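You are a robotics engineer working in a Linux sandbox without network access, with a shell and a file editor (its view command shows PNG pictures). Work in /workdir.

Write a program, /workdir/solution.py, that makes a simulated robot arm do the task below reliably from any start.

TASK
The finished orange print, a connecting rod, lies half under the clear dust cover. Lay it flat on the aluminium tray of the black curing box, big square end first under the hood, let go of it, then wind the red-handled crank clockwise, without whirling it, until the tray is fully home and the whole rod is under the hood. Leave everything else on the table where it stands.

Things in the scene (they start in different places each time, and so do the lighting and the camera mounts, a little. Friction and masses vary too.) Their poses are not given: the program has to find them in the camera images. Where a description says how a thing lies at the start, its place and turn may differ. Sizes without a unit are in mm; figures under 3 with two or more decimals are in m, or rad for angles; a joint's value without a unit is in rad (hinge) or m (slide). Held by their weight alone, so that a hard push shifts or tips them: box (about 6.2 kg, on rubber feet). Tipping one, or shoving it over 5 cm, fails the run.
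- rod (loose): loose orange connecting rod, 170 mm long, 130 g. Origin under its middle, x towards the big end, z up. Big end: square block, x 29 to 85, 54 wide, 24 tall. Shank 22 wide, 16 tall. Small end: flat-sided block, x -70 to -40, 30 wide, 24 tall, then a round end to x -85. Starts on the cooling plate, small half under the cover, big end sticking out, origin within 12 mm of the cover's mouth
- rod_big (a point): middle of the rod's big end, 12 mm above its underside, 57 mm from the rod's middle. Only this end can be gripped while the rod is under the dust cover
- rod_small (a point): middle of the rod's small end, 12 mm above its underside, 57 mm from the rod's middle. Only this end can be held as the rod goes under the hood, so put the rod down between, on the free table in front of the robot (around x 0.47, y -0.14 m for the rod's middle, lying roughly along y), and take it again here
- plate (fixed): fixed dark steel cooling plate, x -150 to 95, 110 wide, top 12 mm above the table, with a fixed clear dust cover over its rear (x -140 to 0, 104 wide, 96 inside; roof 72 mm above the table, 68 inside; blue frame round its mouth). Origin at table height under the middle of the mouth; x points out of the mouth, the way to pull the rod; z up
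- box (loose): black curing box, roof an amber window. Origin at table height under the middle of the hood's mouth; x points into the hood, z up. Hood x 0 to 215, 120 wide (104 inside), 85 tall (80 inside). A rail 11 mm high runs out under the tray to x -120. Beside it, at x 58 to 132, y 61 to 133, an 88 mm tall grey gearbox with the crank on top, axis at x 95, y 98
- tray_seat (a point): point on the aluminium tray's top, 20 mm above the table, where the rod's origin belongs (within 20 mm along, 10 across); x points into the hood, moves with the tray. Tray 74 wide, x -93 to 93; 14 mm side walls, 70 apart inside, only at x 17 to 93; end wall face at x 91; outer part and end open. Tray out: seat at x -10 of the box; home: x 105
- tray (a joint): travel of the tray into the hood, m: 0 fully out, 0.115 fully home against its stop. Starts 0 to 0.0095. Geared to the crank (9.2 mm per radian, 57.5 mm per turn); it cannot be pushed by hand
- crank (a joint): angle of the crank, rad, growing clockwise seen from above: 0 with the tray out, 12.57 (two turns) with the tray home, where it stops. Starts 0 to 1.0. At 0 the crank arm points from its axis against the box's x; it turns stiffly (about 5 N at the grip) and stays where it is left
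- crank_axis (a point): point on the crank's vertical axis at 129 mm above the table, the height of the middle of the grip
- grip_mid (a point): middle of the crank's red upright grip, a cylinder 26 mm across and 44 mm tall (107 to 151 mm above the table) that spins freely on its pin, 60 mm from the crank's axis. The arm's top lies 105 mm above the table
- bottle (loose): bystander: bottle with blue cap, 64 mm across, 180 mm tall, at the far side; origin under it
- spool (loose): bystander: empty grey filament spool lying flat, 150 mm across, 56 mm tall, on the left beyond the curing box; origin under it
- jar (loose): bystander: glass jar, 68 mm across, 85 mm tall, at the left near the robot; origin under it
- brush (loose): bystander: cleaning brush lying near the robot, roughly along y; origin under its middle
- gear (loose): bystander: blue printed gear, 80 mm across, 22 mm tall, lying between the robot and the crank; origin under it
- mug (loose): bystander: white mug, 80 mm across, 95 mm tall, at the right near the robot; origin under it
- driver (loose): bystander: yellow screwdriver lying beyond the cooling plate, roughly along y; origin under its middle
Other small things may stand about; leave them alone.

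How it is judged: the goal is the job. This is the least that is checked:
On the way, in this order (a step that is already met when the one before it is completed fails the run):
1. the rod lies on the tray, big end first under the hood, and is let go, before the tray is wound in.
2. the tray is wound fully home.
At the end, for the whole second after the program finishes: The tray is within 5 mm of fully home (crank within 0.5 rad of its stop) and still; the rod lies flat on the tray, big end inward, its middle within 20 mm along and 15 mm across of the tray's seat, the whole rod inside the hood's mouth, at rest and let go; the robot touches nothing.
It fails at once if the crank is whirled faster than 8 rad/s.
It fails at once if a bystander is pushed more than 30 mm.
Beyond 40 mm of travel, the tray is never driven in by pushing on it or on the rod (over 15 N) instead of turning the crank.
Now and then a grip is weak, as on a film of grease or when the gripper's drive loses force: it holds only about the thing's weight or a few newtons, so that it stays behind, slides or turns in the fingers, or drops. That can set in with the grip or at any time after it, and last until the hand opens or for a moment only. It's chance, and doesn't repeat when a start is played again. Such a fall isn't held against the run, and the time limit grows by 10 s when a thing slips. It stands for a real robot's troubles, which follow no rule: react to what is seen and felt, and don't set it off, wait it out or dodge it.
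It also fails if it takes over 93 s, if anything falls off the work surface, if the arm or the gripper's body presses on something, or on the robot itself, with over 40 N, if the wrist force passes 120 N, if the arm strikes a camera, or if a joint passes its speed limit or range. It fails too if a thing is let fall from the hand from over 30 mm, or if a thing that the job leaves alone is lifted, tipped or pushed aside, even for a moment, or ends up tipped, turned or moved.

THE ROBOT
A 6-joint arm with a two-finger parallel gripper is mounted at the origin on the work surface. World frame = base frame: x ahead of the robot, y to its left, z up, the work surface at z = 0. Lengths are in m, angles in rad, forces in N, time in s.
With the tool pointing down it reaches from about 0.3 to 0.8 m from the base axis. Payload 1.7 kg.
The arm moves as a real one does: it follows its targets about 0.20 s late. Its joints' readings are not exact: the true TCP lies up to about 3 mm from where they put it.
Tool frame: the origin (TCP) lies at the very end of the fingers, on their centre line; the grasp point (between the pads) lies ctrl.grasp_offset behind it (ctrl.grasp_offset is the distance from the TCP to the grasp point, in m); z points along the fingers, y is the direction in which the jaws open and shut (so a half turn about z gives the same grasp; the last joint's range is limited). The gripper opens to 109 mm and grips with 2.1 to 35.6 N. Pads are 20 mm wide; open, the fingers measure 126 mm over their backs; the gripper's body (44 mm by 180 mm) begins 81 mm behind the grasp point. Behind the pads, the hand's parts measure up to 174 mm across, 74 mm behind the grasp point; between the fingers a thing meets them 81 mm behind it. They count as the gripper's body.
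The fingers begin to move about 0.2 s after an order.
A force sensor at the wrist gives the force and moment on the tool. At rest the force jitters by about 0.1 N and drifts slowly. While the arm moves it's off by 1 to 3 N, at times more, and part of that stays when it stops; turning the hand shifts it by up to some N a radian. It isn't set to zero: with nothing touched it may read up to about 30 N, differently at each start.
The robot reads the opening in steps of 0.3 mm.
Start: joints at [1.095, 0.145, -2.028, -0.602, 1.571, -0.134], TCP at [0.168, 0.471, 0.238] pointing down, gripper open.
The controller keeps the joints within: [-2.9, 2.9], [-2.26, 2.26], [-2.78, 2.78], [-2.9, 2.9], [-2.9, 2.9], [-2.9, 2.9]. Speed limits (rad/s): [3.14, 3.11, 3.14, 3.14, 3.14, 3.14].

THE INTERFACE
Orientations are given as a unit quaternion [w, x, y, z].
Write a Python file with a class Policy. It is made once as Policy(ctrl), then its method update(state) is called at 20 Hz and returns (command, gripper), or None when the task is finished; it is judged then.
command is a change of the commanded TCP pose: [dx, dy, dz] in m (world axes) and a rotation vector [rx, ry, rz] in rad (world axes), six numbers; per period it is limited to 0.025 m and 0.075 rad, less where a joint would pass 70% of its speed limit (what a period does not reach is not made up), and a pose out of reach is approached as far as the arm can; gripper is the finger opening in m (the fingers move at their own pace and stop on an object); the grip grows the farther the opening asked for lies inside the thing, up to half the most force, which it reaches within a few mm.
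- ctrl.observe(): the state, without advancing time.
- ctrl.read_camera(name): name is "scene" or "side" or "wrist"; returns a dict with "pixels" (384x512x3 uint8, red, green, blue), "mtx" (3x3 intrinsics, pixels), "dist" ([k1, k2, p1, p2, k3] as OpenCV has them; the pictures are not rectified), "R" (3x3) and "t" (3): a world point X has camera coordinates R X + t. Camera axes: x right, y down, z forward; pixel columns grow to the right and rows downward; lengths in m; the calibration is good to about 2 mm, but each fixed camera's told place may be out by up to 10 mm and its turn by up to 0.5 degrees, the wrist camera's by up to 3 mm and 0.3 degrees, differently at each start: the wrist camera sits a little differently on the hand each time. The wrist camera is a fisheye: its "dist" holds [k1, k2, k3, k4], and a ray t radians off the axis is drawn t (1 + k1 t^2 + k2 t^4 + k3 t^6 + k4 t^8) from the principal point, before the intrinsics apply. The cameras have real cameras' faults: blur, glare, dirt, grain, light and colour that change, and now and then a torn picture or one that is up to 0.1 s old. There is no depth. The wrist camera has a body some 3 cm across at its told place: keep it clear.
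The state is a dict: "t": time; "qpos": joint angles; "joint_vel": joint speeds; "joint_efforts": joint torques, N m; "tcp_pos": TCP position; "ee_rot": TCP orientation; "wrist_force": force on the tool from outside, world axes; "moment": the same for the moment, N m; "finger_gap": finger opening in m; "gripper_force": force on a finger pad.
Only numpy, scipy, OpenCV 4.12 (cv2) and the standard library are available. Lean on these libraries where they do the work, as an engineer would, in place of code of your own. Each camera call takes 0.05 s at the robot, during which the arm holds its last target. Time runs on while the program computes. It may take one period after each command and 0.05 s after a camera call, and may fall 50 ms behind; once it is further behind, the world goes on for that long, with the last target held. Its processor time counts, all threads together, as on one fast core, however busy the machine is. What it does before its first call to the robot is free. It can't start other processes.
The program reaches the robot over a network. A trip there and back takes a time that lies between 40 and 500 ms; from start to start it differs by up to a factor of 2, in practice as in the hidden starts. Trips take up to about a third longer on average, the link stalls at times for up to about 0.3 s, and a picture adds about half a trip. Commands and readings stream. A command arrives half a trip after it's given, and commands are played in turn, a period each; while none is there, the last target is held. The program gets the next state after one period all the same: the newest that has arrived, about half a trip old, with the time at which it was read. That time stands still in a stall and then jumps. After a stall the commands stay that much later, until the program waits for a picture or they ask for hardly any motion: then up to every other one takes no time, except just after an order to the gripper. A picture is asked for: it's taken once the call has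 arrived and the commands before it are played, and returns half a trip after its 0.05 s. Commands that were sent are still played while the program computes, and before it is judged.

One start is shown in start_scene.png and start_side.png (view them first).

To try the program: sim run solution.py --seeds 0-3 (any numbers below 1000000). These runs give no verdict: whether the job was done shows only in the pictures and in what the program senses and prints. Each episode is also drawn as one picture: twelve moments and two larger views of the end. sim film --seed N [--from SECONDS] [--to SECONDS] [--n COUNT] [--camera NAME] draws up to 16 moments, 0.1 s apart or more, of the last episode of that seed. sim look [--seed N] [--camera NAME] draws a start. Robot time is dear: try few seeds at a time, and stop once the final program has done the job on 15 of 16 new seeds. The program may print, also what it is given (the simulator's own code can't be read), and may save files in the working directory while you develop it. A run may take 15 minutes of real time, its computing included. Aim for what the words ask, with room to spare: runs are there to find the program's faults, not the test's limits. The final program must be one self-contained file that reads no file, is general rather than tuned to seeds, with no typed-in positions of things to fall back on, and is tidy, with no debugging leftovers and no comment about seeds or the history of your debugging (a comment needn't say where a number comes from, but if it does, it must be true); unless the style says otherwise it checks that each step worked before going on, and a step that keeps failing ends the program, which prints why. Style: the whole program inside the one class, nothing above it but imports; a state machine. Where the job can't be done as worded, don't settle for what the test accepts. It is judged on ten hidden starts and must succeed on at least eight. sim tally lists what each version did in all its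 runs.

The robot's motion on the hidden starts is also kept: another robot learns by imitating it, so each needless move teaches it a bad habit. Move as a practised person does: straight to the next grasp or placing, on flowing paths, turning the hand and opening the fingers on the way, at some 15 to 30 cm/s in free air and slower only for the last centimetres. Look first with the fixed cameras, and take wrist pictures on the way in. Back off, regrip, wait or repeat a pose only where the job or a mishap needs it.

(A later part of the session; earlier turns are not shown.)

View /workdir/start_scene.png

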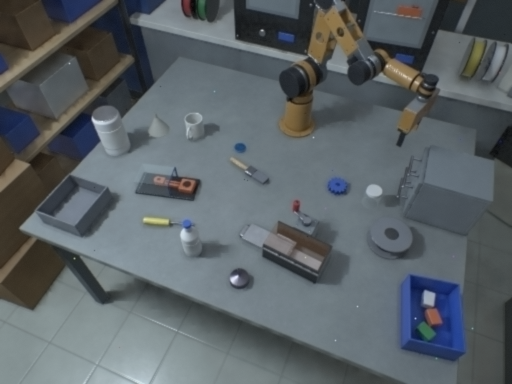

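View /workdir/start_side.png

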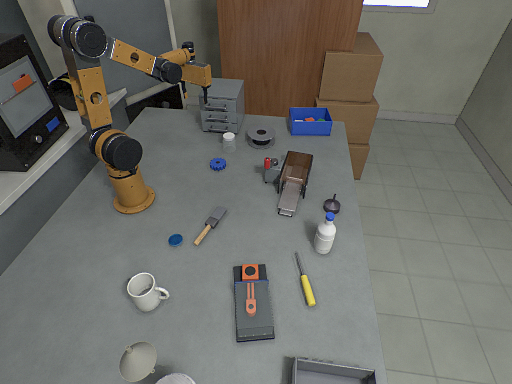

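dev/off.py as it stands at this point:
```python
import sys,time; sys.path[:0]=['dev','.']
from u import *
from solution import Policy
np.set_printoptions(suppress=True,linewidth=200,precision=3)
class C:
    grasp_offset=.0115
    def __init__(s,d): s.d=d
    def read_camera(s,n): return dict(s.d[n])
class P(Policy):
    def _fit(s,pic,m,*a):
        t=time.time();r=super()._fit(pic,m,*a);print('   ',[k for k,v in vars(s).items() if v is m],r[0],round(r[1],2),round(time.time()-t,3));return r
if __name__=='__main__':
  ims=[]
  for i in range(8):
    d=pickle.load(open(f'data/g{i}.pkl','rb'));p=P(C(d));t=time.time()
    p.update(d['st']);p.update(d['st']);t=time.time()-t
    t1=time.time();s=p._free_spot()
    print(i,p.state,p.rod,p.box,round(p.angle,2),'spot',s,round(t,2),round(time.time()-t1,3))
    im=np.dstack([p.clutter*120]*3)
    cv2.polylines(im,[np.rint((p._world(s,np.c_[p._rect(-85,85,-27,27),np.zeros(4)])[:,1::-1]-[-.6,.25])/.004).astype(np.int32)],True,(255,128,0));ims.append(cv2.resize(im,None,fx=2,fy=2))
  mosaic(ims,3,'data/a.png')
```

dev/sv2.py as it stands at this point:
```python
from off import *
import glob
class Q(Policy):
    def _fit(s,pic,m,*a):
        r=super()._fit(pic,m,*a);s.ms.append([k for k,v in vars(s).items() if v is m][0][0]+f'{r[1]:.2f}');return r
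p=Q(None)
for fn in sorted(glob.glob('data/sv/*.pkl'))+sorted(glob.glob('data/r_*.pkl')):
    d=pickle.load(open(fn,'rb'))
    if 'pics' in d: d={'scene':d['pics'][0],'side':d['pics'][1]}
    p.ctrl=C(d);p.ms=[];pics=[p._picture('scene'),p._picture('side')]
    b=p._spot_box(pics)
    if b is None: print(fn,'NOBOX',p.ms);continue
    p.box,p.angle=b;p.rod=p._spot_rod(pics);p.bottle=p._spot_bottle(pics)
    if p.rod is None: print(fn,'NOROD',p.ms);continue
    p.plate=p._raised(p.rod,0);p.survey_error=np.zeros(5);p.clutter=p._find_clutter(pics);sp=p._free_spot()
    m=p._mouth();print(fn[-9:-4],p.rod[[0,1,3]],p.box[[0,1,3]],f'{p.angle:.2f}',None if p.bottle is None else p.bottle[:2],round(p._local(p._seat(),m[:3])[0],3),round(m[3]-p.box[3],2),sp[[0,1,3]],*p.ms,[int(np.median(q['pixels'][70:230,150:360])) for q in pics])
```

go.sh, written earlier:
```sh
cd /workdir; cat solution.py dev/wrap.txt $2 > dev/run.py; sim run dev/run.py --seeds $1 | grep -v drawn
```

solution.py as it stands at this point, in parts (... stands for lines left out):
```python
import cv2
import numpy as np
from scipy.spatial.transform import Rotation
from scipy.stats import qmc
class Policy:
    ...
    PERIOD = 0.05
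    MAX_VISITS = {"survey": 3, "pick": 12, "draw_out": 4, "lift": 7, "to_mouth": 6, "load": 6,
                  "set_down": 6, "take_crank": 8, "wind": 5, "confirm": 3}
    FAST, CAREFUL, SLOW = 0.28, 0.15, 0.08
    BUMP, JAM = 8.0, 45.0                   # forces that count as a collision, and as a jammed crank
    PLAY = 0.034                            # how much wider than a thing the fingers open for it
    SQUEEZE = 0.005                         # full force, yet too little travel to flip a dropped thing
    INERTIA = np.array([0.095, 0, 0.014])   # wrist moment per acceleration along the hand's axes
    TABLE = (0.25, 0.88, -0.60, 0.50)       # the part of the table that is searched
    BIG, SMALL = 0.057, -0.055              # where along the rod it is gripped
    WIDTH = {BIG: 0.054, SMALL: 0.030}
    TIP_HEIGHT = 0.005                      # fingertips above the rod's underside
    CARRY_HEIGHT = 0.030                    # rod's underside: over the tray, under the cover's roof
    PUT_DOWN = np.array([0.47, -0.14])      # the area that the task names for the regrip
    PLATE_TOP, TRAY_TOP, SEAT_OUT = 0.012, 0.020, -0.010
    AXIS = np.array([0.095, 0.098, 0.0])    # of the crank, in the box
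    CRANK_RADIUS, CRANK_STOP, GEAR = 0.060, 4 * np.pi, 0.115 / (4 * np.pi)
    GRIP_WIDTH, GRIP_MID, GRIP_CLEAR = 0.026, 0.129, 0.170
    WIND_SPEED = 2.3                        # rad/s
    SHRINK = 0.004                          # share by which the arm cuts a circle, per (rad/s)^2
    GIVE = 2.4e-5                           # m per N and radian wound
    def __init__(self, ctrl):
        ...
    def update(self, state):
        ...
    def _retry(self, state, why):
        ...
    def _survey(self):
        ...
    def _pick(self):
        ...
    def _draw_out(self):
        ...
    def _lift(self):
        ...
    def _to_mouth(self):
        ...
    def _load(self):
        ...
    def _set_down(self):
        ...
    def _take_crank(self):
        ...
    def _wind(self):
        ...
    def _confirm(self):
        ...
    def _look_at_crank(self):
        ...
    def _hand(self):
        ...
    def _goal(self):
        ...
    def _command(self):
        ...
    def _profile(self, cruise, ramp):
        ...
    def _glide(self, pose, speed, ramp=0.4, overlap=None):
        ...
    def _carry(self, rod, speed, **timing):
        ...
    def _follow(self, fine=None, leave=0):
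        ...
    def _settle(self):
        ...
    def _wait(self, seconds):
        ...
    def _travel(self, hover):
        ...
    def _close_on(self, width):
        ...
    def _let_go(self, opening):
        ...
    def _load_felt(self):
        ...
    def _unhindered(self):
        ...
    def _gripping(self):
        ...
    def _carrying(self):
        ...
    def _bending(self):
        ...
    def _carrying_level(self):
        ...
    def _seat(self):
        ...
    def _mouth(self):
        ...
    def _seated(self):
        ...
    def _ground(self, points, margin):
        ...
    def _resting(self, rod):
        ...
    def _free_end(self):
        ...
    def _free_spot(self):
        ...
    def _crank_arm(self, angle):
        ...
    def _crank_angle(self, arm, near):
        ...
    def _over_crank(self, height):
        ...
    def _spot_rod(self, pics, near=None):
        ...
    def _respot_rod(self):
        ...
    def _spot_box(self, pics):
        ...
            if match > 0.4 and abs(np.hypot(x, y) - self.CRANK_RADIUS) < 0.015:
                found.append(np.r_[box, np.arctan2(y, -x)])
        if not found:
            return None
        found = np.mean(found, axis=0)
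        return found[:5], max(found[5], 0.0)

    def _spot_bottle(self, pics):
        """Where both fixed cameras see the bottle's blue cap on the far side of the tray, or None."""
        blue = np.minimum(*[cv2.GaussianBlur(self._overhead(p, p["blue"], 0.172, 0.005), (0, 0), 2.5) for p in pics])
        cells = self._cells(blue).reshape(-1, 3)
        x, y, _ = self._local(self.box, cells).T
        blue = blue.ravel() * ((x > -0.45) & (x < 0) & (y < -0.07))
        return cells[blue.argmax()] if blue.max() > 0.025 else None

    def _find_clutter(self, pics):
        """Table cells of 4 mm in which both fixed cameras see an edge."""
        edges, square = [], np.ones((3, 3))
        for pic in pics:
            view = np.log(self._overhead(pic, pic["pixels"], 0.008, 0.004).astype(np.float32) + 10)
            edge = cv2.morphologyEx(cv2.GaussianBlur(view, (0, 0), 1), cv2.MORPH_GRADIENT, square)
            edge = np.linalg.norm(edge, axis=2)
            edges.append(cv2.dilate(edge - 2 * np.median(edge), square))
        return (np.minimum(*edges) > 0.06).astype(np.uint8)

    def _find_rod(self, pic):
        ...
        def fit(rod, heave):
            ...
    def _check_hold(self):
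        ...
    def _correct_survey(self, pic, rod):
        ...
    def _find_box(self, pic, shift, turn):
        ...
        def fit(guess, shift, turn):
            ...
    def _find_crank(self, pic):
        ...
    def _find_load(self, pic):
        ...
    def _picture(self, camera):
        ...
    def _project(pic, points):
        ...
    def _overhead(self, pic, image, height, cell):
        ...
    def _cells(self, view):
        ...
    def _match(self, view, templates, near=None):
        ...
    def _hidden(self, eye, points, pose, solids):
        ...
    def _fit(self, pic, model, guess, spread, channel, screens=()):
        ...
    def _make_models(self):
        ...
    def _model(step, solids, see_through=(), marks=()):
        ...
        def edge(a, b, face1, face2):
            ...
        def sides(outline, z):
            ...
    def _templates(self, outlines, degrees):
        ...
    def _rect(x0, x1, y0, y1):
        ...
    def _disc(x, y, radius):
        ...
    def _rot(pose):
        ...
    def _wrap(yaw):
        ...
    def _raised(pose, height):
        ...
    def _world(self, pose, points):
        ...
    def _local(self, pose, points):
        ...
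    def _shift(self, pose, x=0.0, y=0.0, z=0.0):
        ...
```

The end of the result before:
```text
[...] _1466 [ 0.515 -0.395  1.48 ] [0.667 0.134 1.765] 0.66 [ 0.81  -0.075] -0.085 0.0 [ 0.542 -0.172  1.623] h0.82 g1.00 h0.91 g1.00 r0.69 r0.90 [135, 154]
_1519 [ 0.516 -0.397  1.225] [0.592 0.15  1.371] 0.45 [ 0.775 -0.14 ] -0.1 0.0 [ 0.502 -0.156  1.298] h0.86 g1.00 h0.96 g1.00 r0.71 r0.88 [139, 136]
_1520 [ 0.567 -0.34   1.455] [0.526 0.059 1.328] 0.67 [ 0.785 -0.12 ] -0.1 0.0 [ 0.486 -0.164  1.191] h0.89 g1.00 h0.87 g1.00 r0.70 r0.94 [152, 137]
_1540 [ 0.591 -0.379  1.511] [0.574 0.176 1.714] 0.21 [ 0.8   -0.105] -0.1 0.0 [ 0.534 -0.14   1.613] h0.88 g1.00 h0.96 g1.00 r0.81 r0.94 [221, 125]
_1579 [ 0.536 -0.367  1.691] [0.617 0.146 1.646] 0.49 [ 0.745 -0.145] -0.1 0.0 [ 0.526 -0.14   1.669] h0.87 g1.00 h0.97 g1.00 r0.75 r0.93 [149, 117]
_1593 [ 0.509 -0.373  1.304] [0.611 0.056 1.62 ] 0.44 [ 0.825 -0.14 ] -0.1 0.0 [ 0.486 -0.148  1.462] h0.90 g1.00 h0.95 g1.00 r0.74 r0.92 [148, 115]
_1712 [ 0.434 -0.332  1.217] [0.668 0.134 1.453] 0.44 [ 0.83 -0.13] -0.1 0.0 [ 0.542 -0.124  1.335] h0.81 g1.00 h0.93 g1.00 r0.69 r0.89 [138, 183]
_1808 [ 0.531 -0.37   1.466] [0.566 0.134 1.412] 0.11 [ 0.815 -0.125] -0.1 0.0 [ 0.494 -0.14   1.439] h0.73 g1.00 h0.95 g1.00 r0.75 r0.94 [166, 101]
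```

```bash
cd /workdir && cat > dev/sv3.py <<'E'
from off import *
import glob
films={int(f.split('_')[-1][:-4]):cv2.resize(cv2.imread(f)[675:,600:,::-1],(128,96),interpolation=cv2.INTER_AREA).astype(float).mean(2) for f in glob.glob('pics/film_*_2[0-3]?.png')}
p=Policy(None);ims=[]
for n in '12140 14663 15647 12468 13478 11753 12628 15669 17865'.split():
    d=pickle.load(open(f'data/sv/{n}.pkl','rb'));p.ctrl=C(d);pics=[p._picture('scene'),p._picture('side')]
    a=cv2.resize(d['side']['pixels'],(128,96),interpolation=cv2.INTER_AREA).astype(float).mean(2)
    seed=max(films,key=lambda k:np.corrcoef(films[k].ravel(),a.ravel())[0,1])
    p.box,p.angle=p._spot_box(pics);p.rod=p._spot_rod(pics);p.bottle=p._spot_bottle(pics)
    out=[]
    if p.bottle is not None:
        for pose in (p._mouth(),p._seat()):
            b=np.abs(p._local(p._shift(pose,p.SMALL),p.bottle)[:2])-[.022,.09];out.append(round(np.linalg.norm(np.maximum(b,0))-.032,3))
    bl=[cv2.GaussianBlur(p._overhead(q,q['blue'],.172,.005),(0,0),2.5) for q in pics]
    c=p._cells(bl[0]).reshape(-1,3);x,y,_=p._local(p.box,c).T;m=(x>-.45)&(x<0)&(y<-.07)
    print(n,seed,out,[(c[(b.ravel()*m).argmax()][:2],round(float((b.ravel()*m).max()),3)) for b in bl+[np.minimum(*bl)]])
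    if p.bottle is None: ims+=[cv2.resize(p._overhead(q,q['pixels'],.172,.005),None,fx=2.5,fy=2.5) for q in pics]
mosaic(ims,2,'data/a.png')
E
python3 dev/sv3.py
```

View /workdir/data/a.png

```text
Traceback (most recent call last):
  File "/workdir/dev/sv3.py", line 8, in <module>
    seed=max(films,key=lambda k:np.corrcoef(films[k].ravel(),a.ravel())[0,1])
ValueError: max() iterable argument is empty
```

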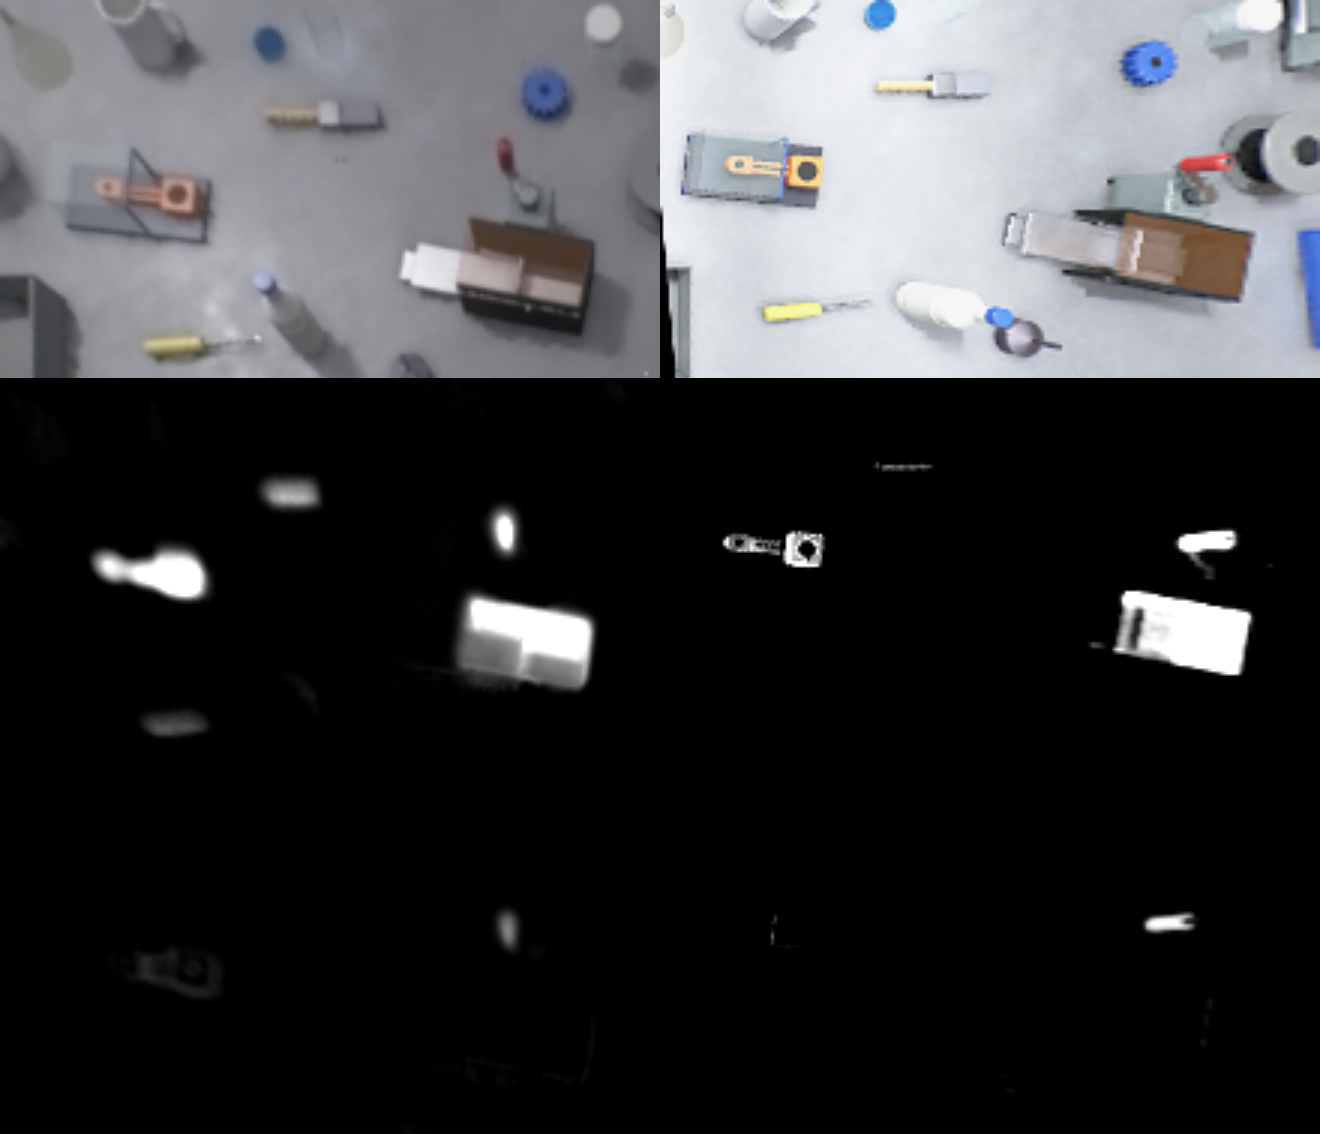

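```bash
cd /workdir && ls -t pics | head -8; ls -tr data/sv | tr '\n' ' '; sed -i 's/^films=.*/import os;order=sorted(glob.glob("data\/sv\/*.pkl"),key=os.path.getmtime)[1:]/; s/^    seed=.*/    seed=200+order.index(f"data\/sv\/{n}.pkl")/' dev/sv3.py; python3 dev/sv3.py
```

View /workdir/data/a.png

```text
film_65_104.png
film_64_107.png
film_64_106.png
film_64_105.png
film_64_104.png
film_60_103.png
film_60_102.png
film_60_101.png
15466.pkl 13478.pkl 17865.pkl 15390.pkl 12140.pkl 15222.pkl 17580.pkl 11319.pkl 14186.pkl 14446.pkl 11638.pkl 15719.pkl 16096.pkl 10720.pkl 11699.pkl 13319.pkl 12468.pkl 16841.pkl 15669.pkl 12628.pkl 11753.pkl 16976.pkl 19005.pkl 14232.pkl 10922.pkl 18625.pkl 13883.pkl 14307.pkl 13298.pkl 15108.pkl 14663.pkl 14935.pkl 17493.pkl 11670.pkl 16164.pkl 13010.pkl 18393.pkl 11901.pkl 15647.pkl 14407.pkl 13924.pkl 12140 203 [np.float64(0.032), np.float64(0.081)] [(array([ 0.76 , -0.115]), 0.035), (array([ 0.77 , -0.105]), 0.185), (array([ 0.76 , -0.115]), 0.035)]
14663 229 [np.float64(0.026), np.float64(0.083)] [(array([ 0.75, -0.09]), 0.102), (array([ 0.745, -0.09 ]), 0.202), (array([ 0.75, -0.09]), 0.102)]
15647 237 [np.float64(0.011), np.float64(0.062)] [(array([ 0.78 , -0.115]), 0.097), (array([ 0.775, -0.11 ]), 0.141), (array([ 0.78 , -0.115]), 0.097)]
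12468 215 [np.float64(0.029), np.float64(0.081)] [(array([ 0.79, -0.07]), 0.101), (array([ 0.79, -0.07]), 0.11), (array([ 0.79, -0.07]), 0.101)]
13478 200 [np.float64(0.025), np.float64(0.099)] [(array([ 0.765, -0.115]), 0.087), (array([ 0.77 , -0.095]), 0.17), (array([ 0.765, -0.115]), 0.087)]
11753 219 [] [(array([ 0.78 , -0.095]), 0.025), (array([ 0.765, -0.11 ]), 0.143), (array([ 0.78 , -0.095]), 0.025)]
12628 218 [] [(array([ 0.805, -0.1  ]), 0.05), (array([ 0.805, -0.09 ]), 0.015), (array([ 0.805, -0.09 ]), 0.015)]
15669 217 [] [(array([ 0.82 , -0.165]), 0.003), (array([ 0.815, -0.185]), 0.18), (array([ 0.82 , -0.165]), 0.003)]
17865 201 [] [(array([ 0.795, -0.165]), 0.025), (array([ 0.79, -0.15]), 0.194), (array([ 0.795, -0.165]), 0.025)]
```

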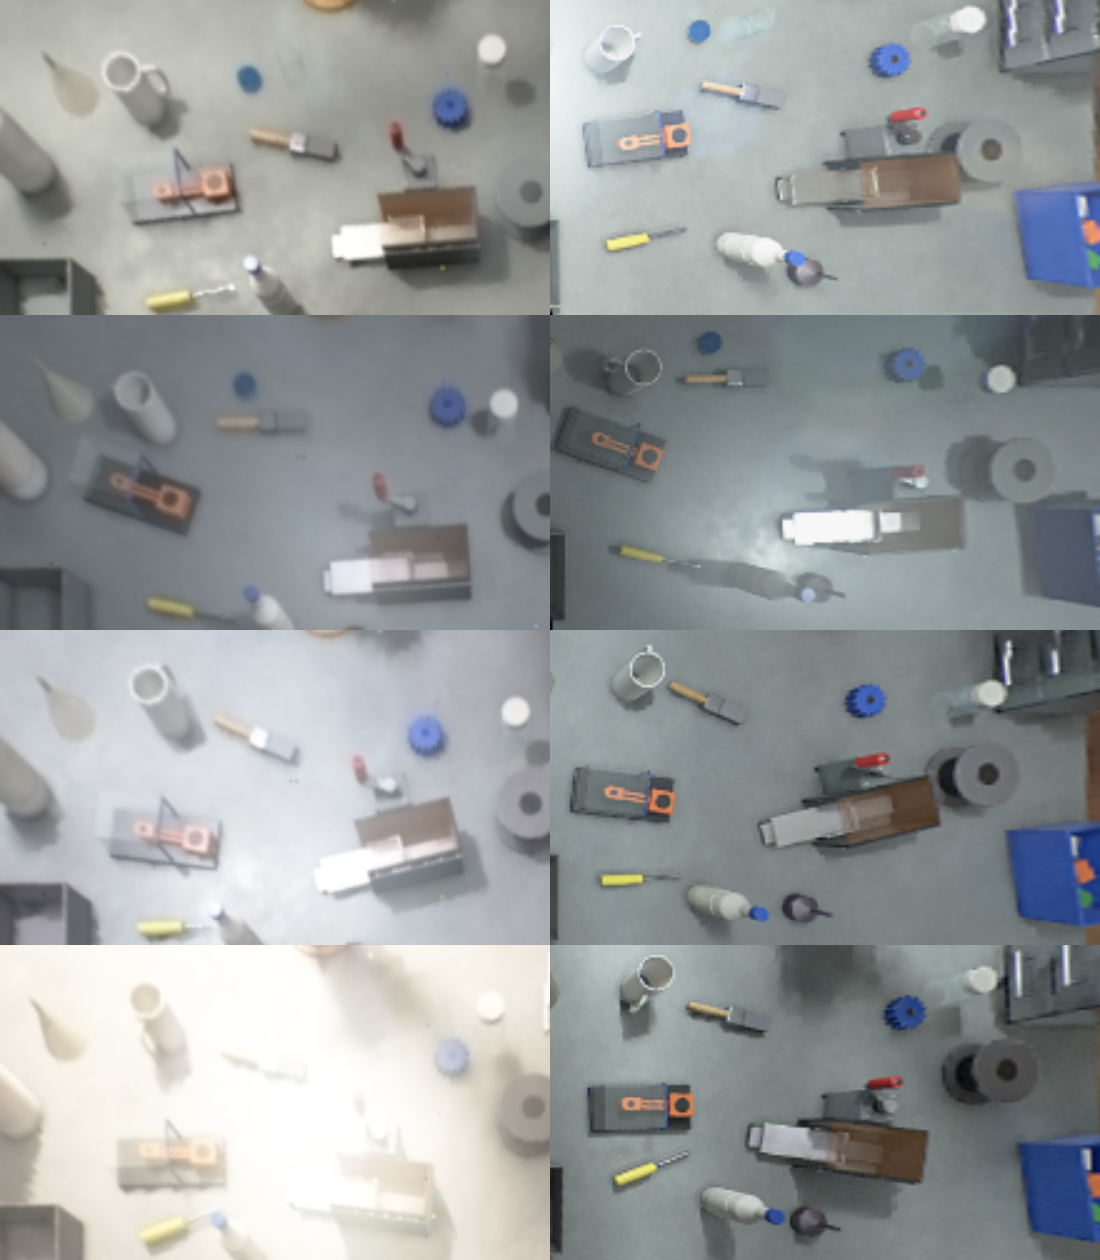

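```bash
cd /workdir && python3 dev/sv2.py > /tmp/before.txt; python3 - <<'E'
s=open('solution.py').read()
old=s[s.index('    def _spot_bottle'):s.index('    def _find_clutter')]
new='''    def _spot_bottle(self, pics):
        """Where the fixed cameras see the bottle's blue cap on the far side of the tray, or None."""
        views = [cv2.GaussianBlur(self._overhead(p, p["blue"], 0.172, 0.005), (0, 0), 2.5) for p in pics]
        cells = self._cells(views[0]).reshape(-1, 3)
        x, y, _ = self._local(self.box, cells).T
        blue = np.sqrt(views).sum(0).ravel() * ((x > -0.45) & (x < 0) & (y < -0.07))
        return cells[blue.argmax()] if blue.max() > 0.28 else None

'''
open('solution.py','w').write(s.replace(old,new))
E
python3 dev/sv2.py > /tmp/after.txt; paste <(cut -c1-6,52-85 /tmp/before.txt) <(cut -c52-85 /tmp/after.txt); bash dev/go.sh 237,238,229,104
```

```text
10720 62 [ 0.775 -0.16 ] -0.1 0.0 [ 0.55	62 [ 0.775 -0.16 ] -0.1 0.0 [ 0.55
10922 97 [ 0.775 -0.11 ] -0.1 0.0 [ 0.53	97 [ 0.775 -0.105] -0.1 0.0 [ 0.53
11319 66 [ 0.77  -0.095] -0.1 0.0 [ 0.49	66 [ 0.775 -0.09 ] -0.1 0.0 [ 0.49
11638 96 [ 0.78  -0.085] -0.1 0.0 [ 0.51	96 [ 0.78 -0.08] -0.1 0.0 [ 0.518 
11670 32 [ 0.815 -0.14 ] -0.1 0.0 [ 0.50	32 [ 0.82 -0.14] -0.1 0.0 [ 0.502 
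11699 89 [ 0.83 -0.15] -0.1 0.0 [ 0.462 	89 [ 0.83 -0.14] -0.1 0.0 [ 0.462 
11753 84 None -0.1 0.0 [ 0.518 -0.092  1	84 [ 0.765 -0.11 ] -0.1 0.0 [ 0.51
11901 24 [ 0.815 -0.135] -0.1 0.0 [ 0.52	24 [ 0.81  -0.135] -0.1 0.0 [ 0.52
12140 17 [ 0.76  -0.115] -0.078 -0.2 [ 0	17 [ 0.765 -0.11 ] -0.078 -0.2 [ 0
12468 23 [ 0.79 -0.07] -0.085 -0.1 [ 0.5	23 [ 0.79 -0.07] -0.085 -0.1 [ 0.5
12628 44 None -0.1 0.0 [ 0.534 -0.164  1	44 [ 0.805 -0.1  ] -0.1 0.0 [ 0.53
13010 82 [ 0.805 -0.155] -0.1 0.0 [ 0.47	82 [ 0.81  -0.155] -0.1 0.0 [ 0.47
13298 77 [ 0.765 -0.155] -0.1 0.0 [ 0.54	77 [ 0.765 -0.15 ] -0.1 0.0 [ 0.54
13319 37 [ 0.82 -0.14] -0.1 0.0 [ 0.558 	37 [ 0.815 -0.14 ] -0.1 0.0 [ 0.55
13478 54 [ 0.765 -0.115] -0.085 0.0 [ 0.	54 [ 0.77  -0.105] -0.085 -0.1 [ 0
13883 26 [ 0.785 -0.1  ] -0.1 0.0 [ 0.50	26 [ 0.785 -0.105] -0.1 0.0 [ 0.50
13924 09 [ 0.8   -0.125] -0.1 0.0 [ 0.48	09 [ 0.805 -0.125] -0.1 0.0 [ 0.48
14186 14 [ 0.815 -0.145] -0.1 0.0 [ 0.51	14 [ 0.815 -0.145] -0.1 0.0 [ 0.51
14232 39 [ 0.815 -0.105] -0.1 0.0 [ 0.50	39 [ 0.81 -0.11] -0.1 0.0 [ 0.502 
14307 52 [ 0.79 -0.13] -0.1 0.0 [ 0.542 	52 [ 0.79  -0.135] -0.1 0.0 [ 0.54
14407 03 [ 0.76 -0.08] -0.1 0.0 [ 0.574 	03 [ 0.76  -0.075] -0.1 0.0 [ 0.57
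14446 03 [ 0.815 -0.125] -0.1 0.0 [ 0.56	03 [ 0.825 -0.12 ] -0.1 0.0 [ 0.56
14663 74 [ 0.75 -0.09] -0.078 -0.2 [ 0.5	74 [ 0.75 -0.09] -0.078 -0.2 [ 0.5
14935 61 [ 0.8  -0.07] -0.1 0.0 [ 0.542 	61 [ 0.79  -0.065] -0.085 -0.1 [ 0
15108 60 [ 0.765 -0.13 ] -0.1 0.0 [ 0.50	60 [ 0.77 -0.13] -0.1 0.0 [ 0.502 
15222 49 [ 0.825 -0.1  ] -0.1 0.0 [ 0.49	49 [ 0.835 -0.09 ] -0.1 0.0 [ 0.49
15390 12 [ 0.81 -0.11] -0.1 0.0 [ 0.534 	12 [ 0.815 -0.1  ] -0.1 0.0 [ 0.53
15466 78 [ 0.77 -0.12] -0.1 0.0 [ 0.518 	78 [ 0.765 -0.12 ] -0.1 0.0 [ 0.51
15647 06 [ 0.78  -0.115] -0.078 -0.2 [ 0	06 [ 0.775 -0.115] -0.078 -0.2 [ 0
15669 49 None -0.1 0.0 [ 0.534 -0.124  1	49 [ 0.815 -0.18 ] -0.1 0.0 [ 0.53
15719 58 [ 0.765 -0.13 ] -0.1 0.0 [ 0.50	58 [ 0.765 -0.12 ] -0.1 0.0 [ 0.50
16096 10 [ 0.81  -0.075] -0.1 0.0 [ 0.50	10 [ 0.82 -0.07] -0.1 0.0 [ 0.502 
16164 19 [ 0.795 -0.1  ] -0.1 0.0 [ 0.49	19 [ 0.795 -0.11 ] -0.1 0.0 [ 0.49
16841 75 [ 0.81  -0.085] -0.1 0.0 [ 0.54	75 [ 0.81  -0.085] -0.1 0.0 [ 0.54
16976 84 [ 0.8   -0.125] -0.1 0.0 [ 0.55	84 [ 0.795 -0.115] -0.1 0.0 [ 0.55
17493 28 [ 0.81 -0.11] -0.1 0.0 [ 0.59  	28 [ 0.81 -0.11] -0.1 0.0 [ 0.59  
17580 97 [ 0.745 -0.055] -0.1 0.0 [ 0.53	97 [ 0.755 -0.055] -0.1 0.0 [ 0.53
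17865 76 None -0.1 0.0 [ 0.502 -0.092  1	76 [ 0.79  -0.155] -0.1 0.0 [ 0.50
18393 01 [ 0.805 -0.08 ] -0.1 0.0 [ 0.43	01 [ 0.805 -0.08 ] -0.1 0.0 [ 0.43
18625 32 [ 0.75 -0.14] -0.1 0.0 [ 0.51  	32 [ 0.745 -0.135] -0.1 0.0 [ 0.51
19005 32 [ 0.8  -0.13] -0.1 0.0 [ 0.51  	32 [ 0.795 -0.125] -0.1 0.0 [ 0.51
_1094 05 [ 0.77 -0.12] -0.1 0.0 [ 0.566 	05 [ 0.77  -0.125] -0.1 0.0 [ 0.56
_1148 48 [ 0.815 -0.125] -0.1 0.0 [ 0.50	48 [ 0.82  -0.125] -0.1 0.0 [ 0.50
_1177 38 [ 0.79  -0.165] -0.1 0.0 [ 0.55	38 [ 0.79  -0.175] -0.1 0.0 [ 0.55
_1230 11 [ 0.82 -0.1 ] -0.1 0.0 [ 0.542 	11 [ 0.815 -0.1  ] -0.1 0.0 [ 0.54
_1233 08 [ 0.82  -0.065] -0.1 0.0 [ 0.46	08 [ 0.82  -0.065] -0.1 0.0 [ 0.46
_1255 57 [ 0.785 -0.15 ] -0.1 0.0 [ 0.54	57 [ 0.78  -0.155] -0.1 0.0 [ 0.54
_1281 31 [ 0.805 -0.145] -0.1 0.0 [ 0.55	31 [ 0.805 -0.145] -0.1 0.0 [ 0.55
_1314 05 [ 0.835 -0.1  ] -0.1 0.0 [ 0.51	05 [ 0.835 -0.09 ] -0.1 0.0 [ 0.51
_1356 87 [ 0.75 -0.1 ] -0.1 0.0 [ 0.462 	87 [ 0.76 -0.1 ] -0.1 0.0 [ 0.462 
_1358 17 [ 0.815 -0.105] -0.1 0.0 [ 0.52	17 [ 0.815 -0.12 ] -0.1 0.0 [ 0.52
_1361 41 [ 0.765 -0.07 ] -0.1 0.0 [ 0.47	41 [ 0.77 -0.07] -0.1 0.0 [ 0.47  
_1385 00 [ 0.805 -0.08 ] -0.1 0.0 [ 0.49	00 [ 0.805 -0.08 ] -0.1 0.0 [ 0.49
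_1389 95 [ 0.825 -0.08 ] -0.1 0.0 [ 0.53	95 [ 0.82  -0.075] -0.1 0.0 [ 0.53
_1405 60 [ 0.785 -0.095] -0.085 0.0 [ 0.	60 [ 0.78 -0.09] -0.085 0.0 [ 0.56
_1414 28 [ 0.805 -0.1  ] -0.1 0.0 [ 0.48	28 [ 0.81 -0.1 ] -0.1 0.0 [ 0.486 
_1466 66 [ 0.81  -0.075] -0.085 0.0 [ 0.	66 [ 0.805 -0.085] -0.1 0.0 [ 0.54
_1519 45 [ 0.775 -0.14 ] -0.1 0.0 [ 0.50	45 [ 0.775 -0.14 ] -0.1 0.0 [ 0.50
_1520 67 [ 0.785 -0.12 ] -0.1 0.0 [ 0.48	67 [ 0.79 -0.11] -0.1 0.0 [ 0.486 
_1540 21 [ 0.8   -0.105] -0.1 0.0 [ 0.53	21 [ 0.79  -0.115] -0.1 0.0 [ 0.53
_1579 49 [ 0.745 -0.145] -0.1 0.0 [ 0.52	49 [ 0.75  -0.145] -0.1 0.0 [ 0.52
_1593 44 [ 0.825 -0.14 ] -0.1 0.0 [ 0.48	44 [ 0.825 -0.135] -0.1 0.0 [ 0.48
_1712 44 [ 0.83 -0.13] -0.1 0.0 [ 0.542 	44 [ 0.83  -0.125] -0.1 0.0 [ 0.54
_1808 11 [ 0.815 -0.125] -0.1 0.0 [ 0.49	11 [ 0.81 -0.12] -0.1 0.0 [ 0.494 
seed 237: ran (27.32 s, 0.07 s of it while the program computed)
  peaks (forces smoothed over 0.04 s; joint_speed as a share of its limit): {'wrist_N': 23.68, 'joint_speed': 0.27}
  printed:
    Done: the rod is under the hood and the tray is home.
    survey@0.0 pick@0.4 draw_out@6.2 pick@8.9 lift@11.4 to_mouth@11.9 load@13.6 take_crank@15.3 wind@18.0 confirm@24.9 done@25.8
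    angle-stop -0.003 rod-seat [-0.0015 -0.0022  0.    ] aim -0.0005
    /workdir/data/r_1565.pkl
seed 238: ran (26.57 s, 0.05 s of it while the program computed)
  peaks (forces smoothed over 0.04 s; joint_speed as a share of its limit): {'wrist_N': 18.81, 'joint_speed': 0.26}
  printed:
    Done: the rod is under the hood and the tray is home.
    survey@0.0 pick@0.4 draw_out@5.8 pick@8.4 lift@10.8 to_mouth@11.3 load@12.9 take_crank@15.0 wind@17.8 confirm@24.2 done@25.1
    angle-stop -0.004 rod-seat [-0.0011 -0.0018  0.    ] aim -0.0012
    /workdir/data/r_1441.pkl
seed 229: ran (26.34 s, 0.12 s of it while the program computed)
  peaks (forces smoothed over 0.04 s; joint_speed as a share of its limit): {'wrist_N': 32.86, 'joint_speed': 0.27}
  printed:
    Done: the rod is under the hood and the tray is home.
    survey@0.0 pick@0.4 draw_out@5.8 pick@8.2 lift@10.6 to_mouth@11.2 load@12.7 take_crank@14.5 wind@17.3 confirm@24.0 done@24.8
    angle-stop 0.008 rod-seat [ 0.     -0.0032  0.    ] aim -0.0022
    /workdir/data/r_1493.pkl
seed 104: ran (27.29 s, 0.07 s of it while the program computed)
  peaks (forces smoothed over 0.04 s; joint_speed as a share of its limit): {'wrist_N': 30.6, 'joint_speed': 0.28}
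  printed:
    Done: the rod is under the hood and the tray is home.
    survey@0.0 pick@0.4 draw_out@5.9 pick@8.5 lift@10.9 to_mouth@11.4 load@13.5 take_crank@15.5 wind@18.3 confirm@24.9 done@25.8
    angle-stop -0.007 rod-seat [-0.0011 -0.0027  0.    ] aim 0.0003
    /workdir/data/r_1547.pkl
4 run
```

```bash
cd /workdir && sim film --seed 237 --from 12.4 --to 16.4 --n 9 --camera side
```

```text
picture: /workdir/pics/part_3_237.png
```

View /workdir/pics/part_3_237.png

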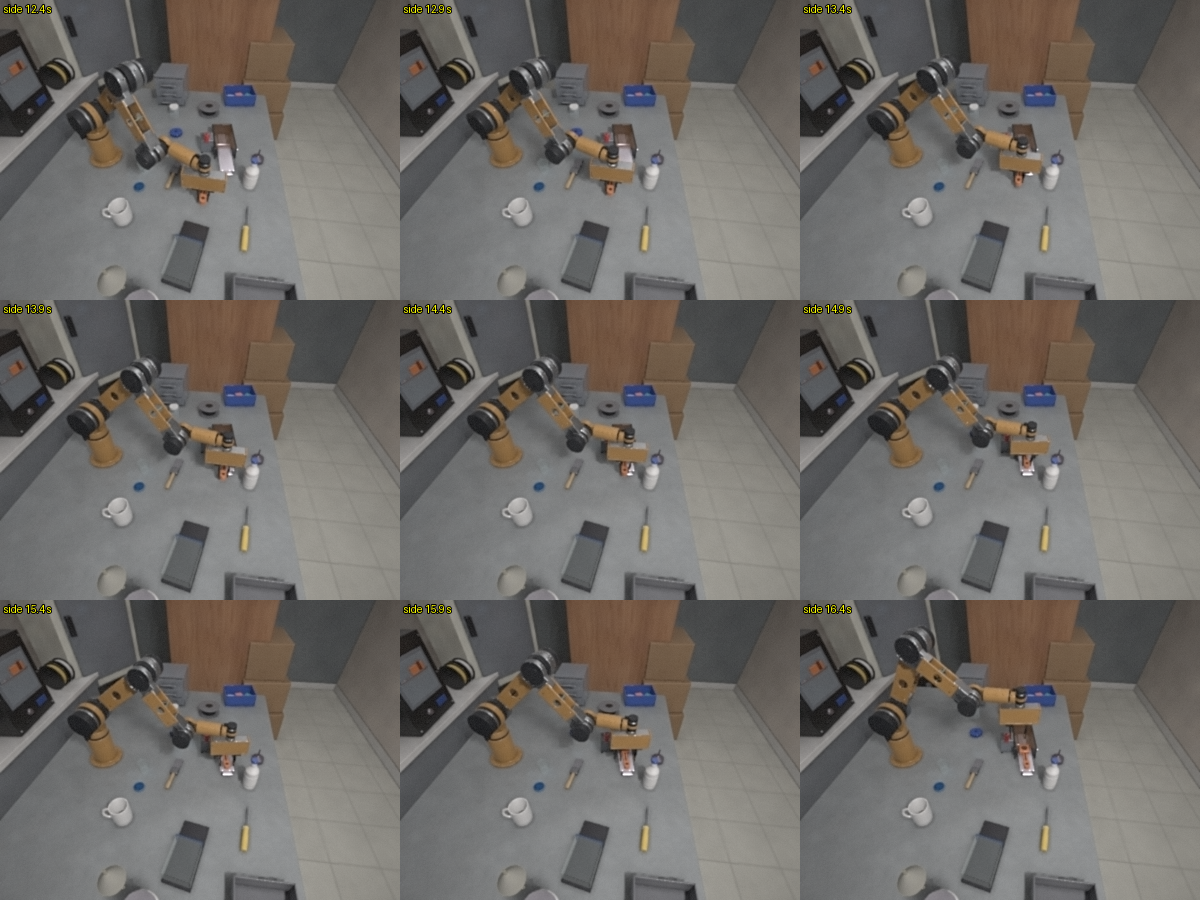

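```bash
cd /workdir && awk 'length>120{print FNR": "length}' solution.py; md5sum solution.py; sim run solution.py --seeds 300-303; sim run solution.py --seeds 304-307
```

```text
08518b875541dc089eff84e3708dd015  solution.py
seed 300: ran (26.32 s, 0.1 s of it while the program computed)
  peaks (forces smoothed over 0.04 s; joint_speed as a share of its limit): {'wrist_N': 28.24, 'joint_speed': 0.29}
  printed:
    Done: the rod is under the hood and the tray is home.
seed 301: ran (26.37 s, 0.07 s of it while the program computed)
  peaks (forces smoothed over 0.04 s; joint_speed as a share of its limit): {'wrist_N': 31.97, 'joint_speed': 0.27}
  printed:
    Done: the rod is under the hood and the tray is home.
seed 302: ran (27.02 s, 0.08 s of it while the program computed)
  peaks (forces smoothed over 0.04 s; joint_speed as a share of its limit): {'wrist_N': 34.98, 'joint_speed': 0.32}
  printed:
    Done: the rod is under the hood and the tray is home.
seed 303: ran (27.0 s, 0.08 s of it while the program computed)
  peaks (forces smoothed over 0.04 s; joint_speed as a share of its limit): {'wrist_N': 20.79, 'joint_speed': 0.29}
  printed:
    Done: the rod is under the hood and the tray is home.
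seed 300 drawn, picture: /workdir/pics/film_114_300.png
seed 301 drawn, picture: /workdir/pics/film_114_301.png
seed 302 drawn, picture: /workdir/pics/film_114_302.png
seed 303 drawn, picture: /workdir/pics/film_114_303.png
4 run
seed 304: ran (27.24 s, 0.08 s of it while the program computed)
  peaks (forces smoothed over 0.04 s; joint_speed as a share of its limit): {'wrist_N': 24.1, 'joint_speed': 0.25}
  printed:
    Done: the rod is under the hood and the tray is home.
seed 305: ran (26.79 s, 0.09 s of it while the program computed)
  peaks (forces smoothed over 0.04 s; joint_speed as a share of its limit): {'wrist_N': 27.76, 'joint_speed': 0.3}
  printed:
    Done: the rod is under the hood and the tray is home.
seed 306: ran (27.77 s, 0.28 s of it while the program computed)
  peaks (forces smoothed over 0.04 s; joint_speed as a share of its limit): {'wrist_N': 22.8, 'joint_speed': 0.25}
  printed:
    Done: the rod is under the hood and the tray is home.
seed 307: ran (27.58 s, 0.07 s of it while the program computed)
  peaks (forces smoothed over 0.04 s; joint_speed as a share of its limit): {'wrist_N': 23.51, 'joint_speed': 0.32}
  printed:
    Done: the rod is under the hood and the tray is home.
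seed 304 drawn, picture: /workdir/pics/film_118_304.png
seed 305 drawn, picture: /workdir/pics/film_118_305.png
seed 306 drawn, picture: /workdir/pics/film_118_306.png
seed 307 drawn, picture: /workdir/pics/film_118_307.png
4 run
```

```bash
cd /workdir && sim run solution.py --seeds 308-311; sim run solution.py --seeds 312-315
```

```text
seed 308: ran (27.22 s, 0.08 s of it while the program computed)
  peaks (forces smoothed over 0.04 s; joint_speed as a share of its limit): {'wrist_N': 19.33, 'joint_speed': 0.3}
  printed:
    Done: the rod is under the hood and the tray is home.
seed 309: ran (26.24 s, 0.05 s of it while the program computed)
  peaks (forces smoothed over 0.04 s; joint_speed as a share of its limit): {'wrist_N': 28.77, 'joint_speed': 0.27}
  printed:
    Done: the rod is under the hood and the tray is home.
seed 310: ran (26.87 s, 0.05 s of it while the program computed)
  peaks (forces smoothed over 0.04 s; joint_speed as a share of its limit): {'wrist_N': 20.83, 'joint_speed': 0.32}
  printed:
    Done: the rod is under the hood and the tray is home.
seed 311: ran (27.37 s, 0.12 s of it while the program computed)
  peaks (forces smoothed over 0.04 s; joint_speed as a share of its limit): {'wrist_N': 23.07, 'joint_speed': 0.27}
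  printed:
    Done: the rod is under the hood and the tray is home.
seed 308 drawn, picture: /workdir/pics/film_122_308.png
seed 309 drawn, picture: /workdir/pics/film_122_309.png
seed 310 drawn, picture: /workdir/pics/film_122_310.png
seed 311 drawn, picture: /workdir/pics/film_122_311.png
4 run
seed 312: ran (27.64 s, 0.07 s of it while the program computed)
  peaks (forces smoothed over 0.04 s; joint_speed as a share of its limit): {'wrist_N': 30.99, 'joint_speed': 0.3}
  printed:
    Done: the rod is under the hood and the tray is home.
seed 313: ran (26.94 s, 0.07 s of it while the program computed)
  peaks (forces smoothed over 0.04 s; joint_speed as a share of its limit): {'wrist_N': 26.61, 'joint_speed': 0.28}
  printed:
    Done: the rod is under the hood and the tray is home.
seed 314: ran (26.49 s, 0.16 s of it while the program computed)
  peaks (forces smoothed over 0.04 s; joint_speed as a share of its limit): {'wrist_N': 31.76, 'joint_speed': 0.28}
  printed:
    Done: the rod is under the hood and the tray is home.
seed 315: ran (27.09 s, 0.08 s of it while the program computed)
  peaks (forces smoothed over 0.04 s; joint_speed as a share of its limit): {'wrist_N': 21.24, 'joint_speed': 0.29}
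  printed:
    Done: the rod is under the hood and the tray is home.
seed 312 drawn, picture: /workdir/pics/film_126_312.png
seed 313 drawn, picture: /workdir/pics/film_126_313.png
seed 314 drawn, picture: /workdir/pics/film_126_314.png
seed 315 drawn, picture: /workdir/pics/film_126_315.png
4 run
```

```bash
cd /workdir && python3 - <<'E'
import cv2,glob,numpy as np
ends=[];diffs=[]
for s in range(300,316):
    im=cv2.imread(glob.glob(f'pics/film_*_{s}.png')[0])
    w=cv2.resize(im[800:950,240:390],(300,300),interpolation=cv2.INTER_CUBIC);cv2.putText(w,str(s),(5,22),0,.7,(0,255,255),2);ends.append(w)
    a,b=im[0:225,0:300],im[450:675,900:1200]
    g=lambda x:cv2.cvtColor(x,cv2.COLOR_BGR2GRAY)
    d=cv2.resize(np.dstack([g(b),g(b),g(a)])[45:205,20:280],None,fx=1.5,fy=1.5,interpolation=cv2.INTER_CUBIC);cv2.putText(d,str(s),(5,22),0,.7,(0,255,255),2);diffs.append(d)
m=lambda l:np.vstack([np.hstack(l[i:i+4]) for i in range(0,16,4)])
cv2.imwrite('data/ends.png',m(ends));cv2.imwrite('data/diffs.png',m(diffs))
E
sim tally | tail -25; md5sum solution.py
```

View /workdir/data/ends.png

View /workdir/data/diffs.png

```text
versions 1-9: 26 runs
version 10, dev/run.py: 3 runs, on seeds 0-2; peak wrist force 37 N, highest fall 0 mm, largest shift of a thing to be left alone 0 mm
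version 11, dev/run.py: 4 runs, on seeds 3-6; peak wrist force 31 N, highest fall 2 mm, largest shift of a thing to be left alone 0 mm
version 12, dev/run.py: 4 runs, on seeds 6-9; peak wrist force 30 N, highest fall 8 mm, largest shift of a thing to be left alone 0 mm
version 13, dev/run.py: 6 runs, on seeds 10-15; peak wrist force 120 N, highest fall 15 mm, largest shift of a thing to be left alone 185 mm
version 14, dev/run.py: 6 runs, on seeds 10-15; peak wrist force 49 N, highest fall 16 mm, largest shift of a thing to be left alone 0 mm
version 15, dev/run.py: 6 runs, on seeds 16-21; peak wrist force 32 N, highest fall 0 mm, largest shift of a thing to be left alone 0 mm
version 16, dev/run.py: 1 runs, on seeds 22; peak wrist force 24 N, highest fall 0 mm, largest shift of a thing to be left alone 0 mm
version 17, solution.py: 8 runs, on seeds 100-107; peak wrist force 34 N, highest fall 0 mm, largest shift of a thing to be left alone 0 mm
version 18, dev/run.py: 1 runs, on seeds 104; peak wrist force 0 N, highest fall 0 mm, largest shift of a thing to be left alone 0 mm
version 19, dev/grab2.py: 41 runs, on seeds 104,200-239; peak wrist force 0 N, highest fall 0 mm, largest shift of a thing to be left alone 0 mm
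version 20, dev/run.py: 4 runs, on seeds 104,229,237-238; peak wrist force 33 N, highest fall 0 mm, largest shift of a thing to be left alone 0 mm
version 21, solution.py as it stands: 16 runs, on seeds 300-315; peak wrist force 35 N, highest fall 0 mm, largest shift of a thing to be left alone 0 mm
08518b875541dc089eff84e3708dd015  solution.py
```

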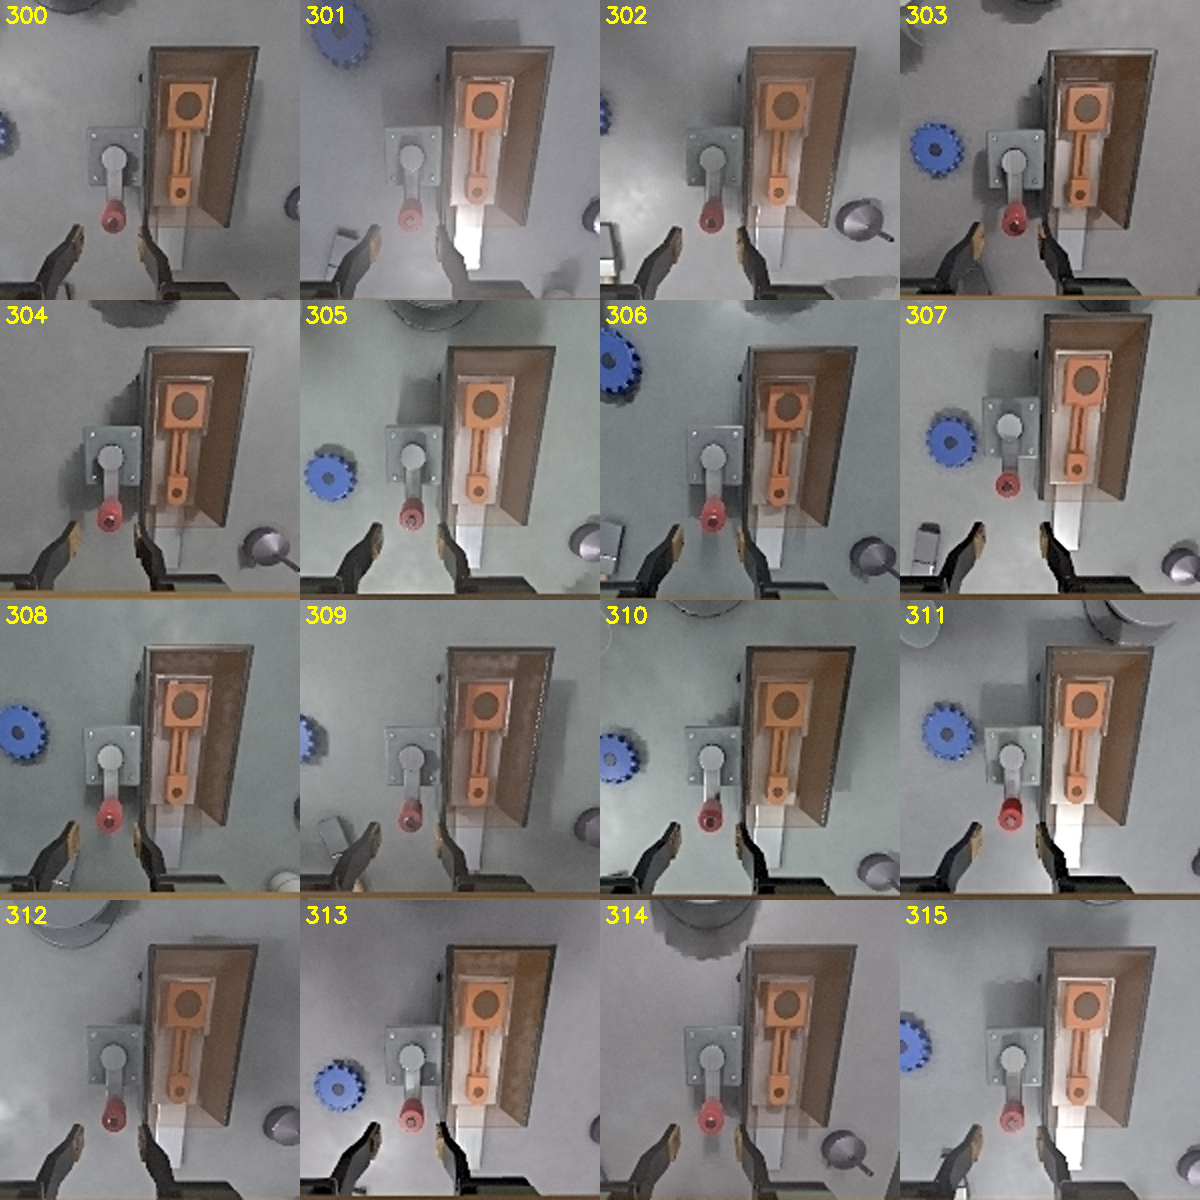

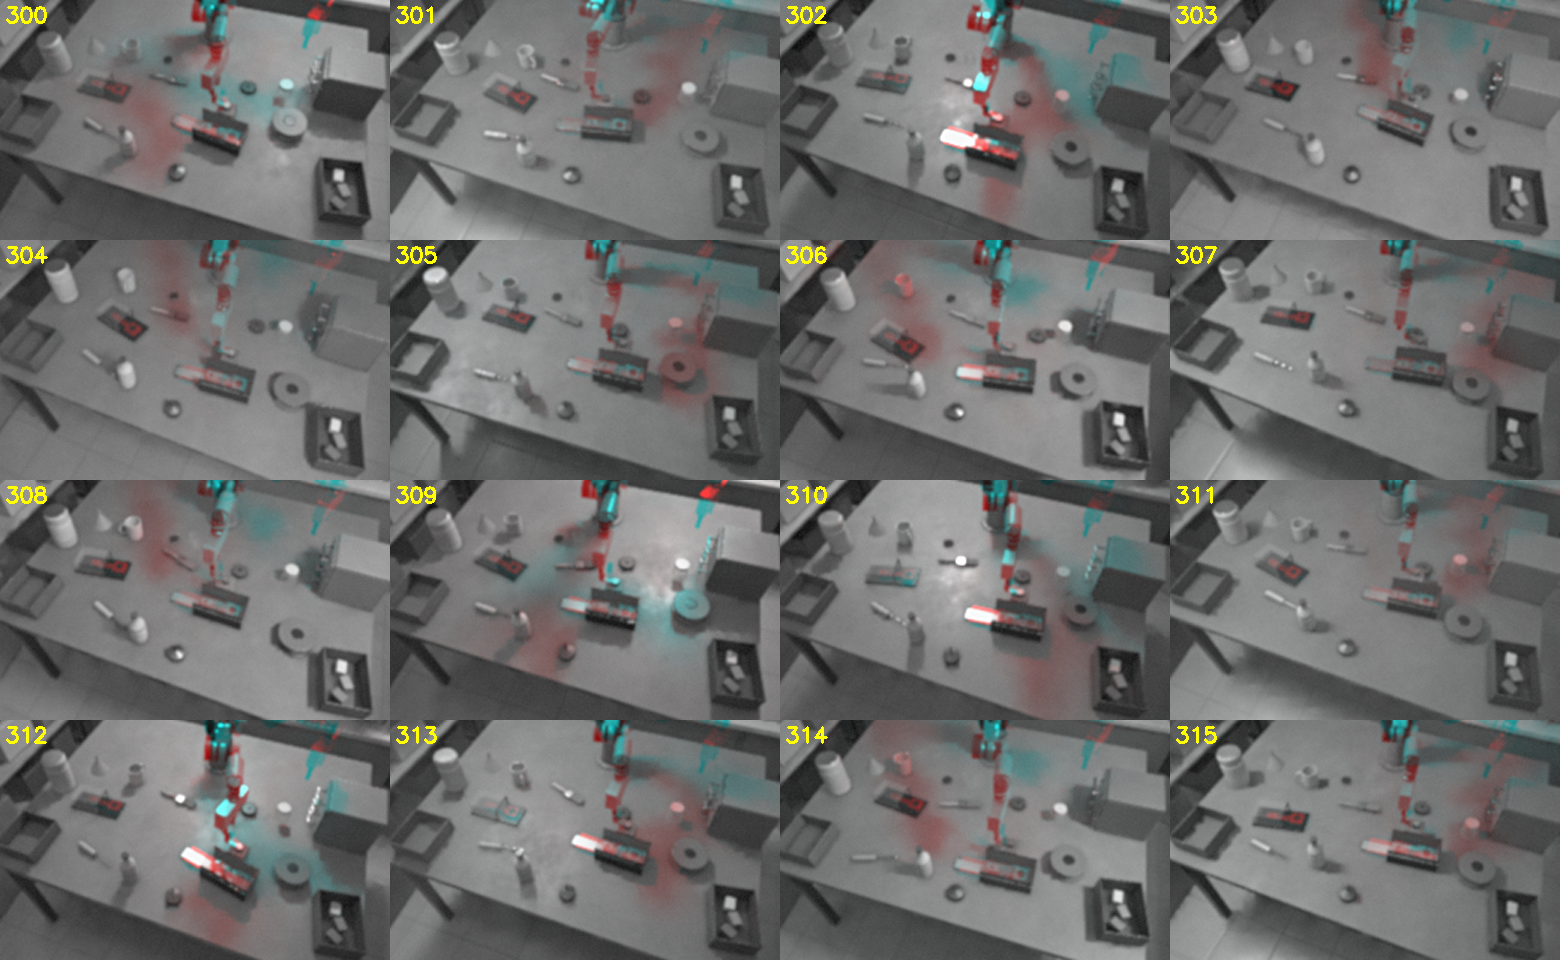

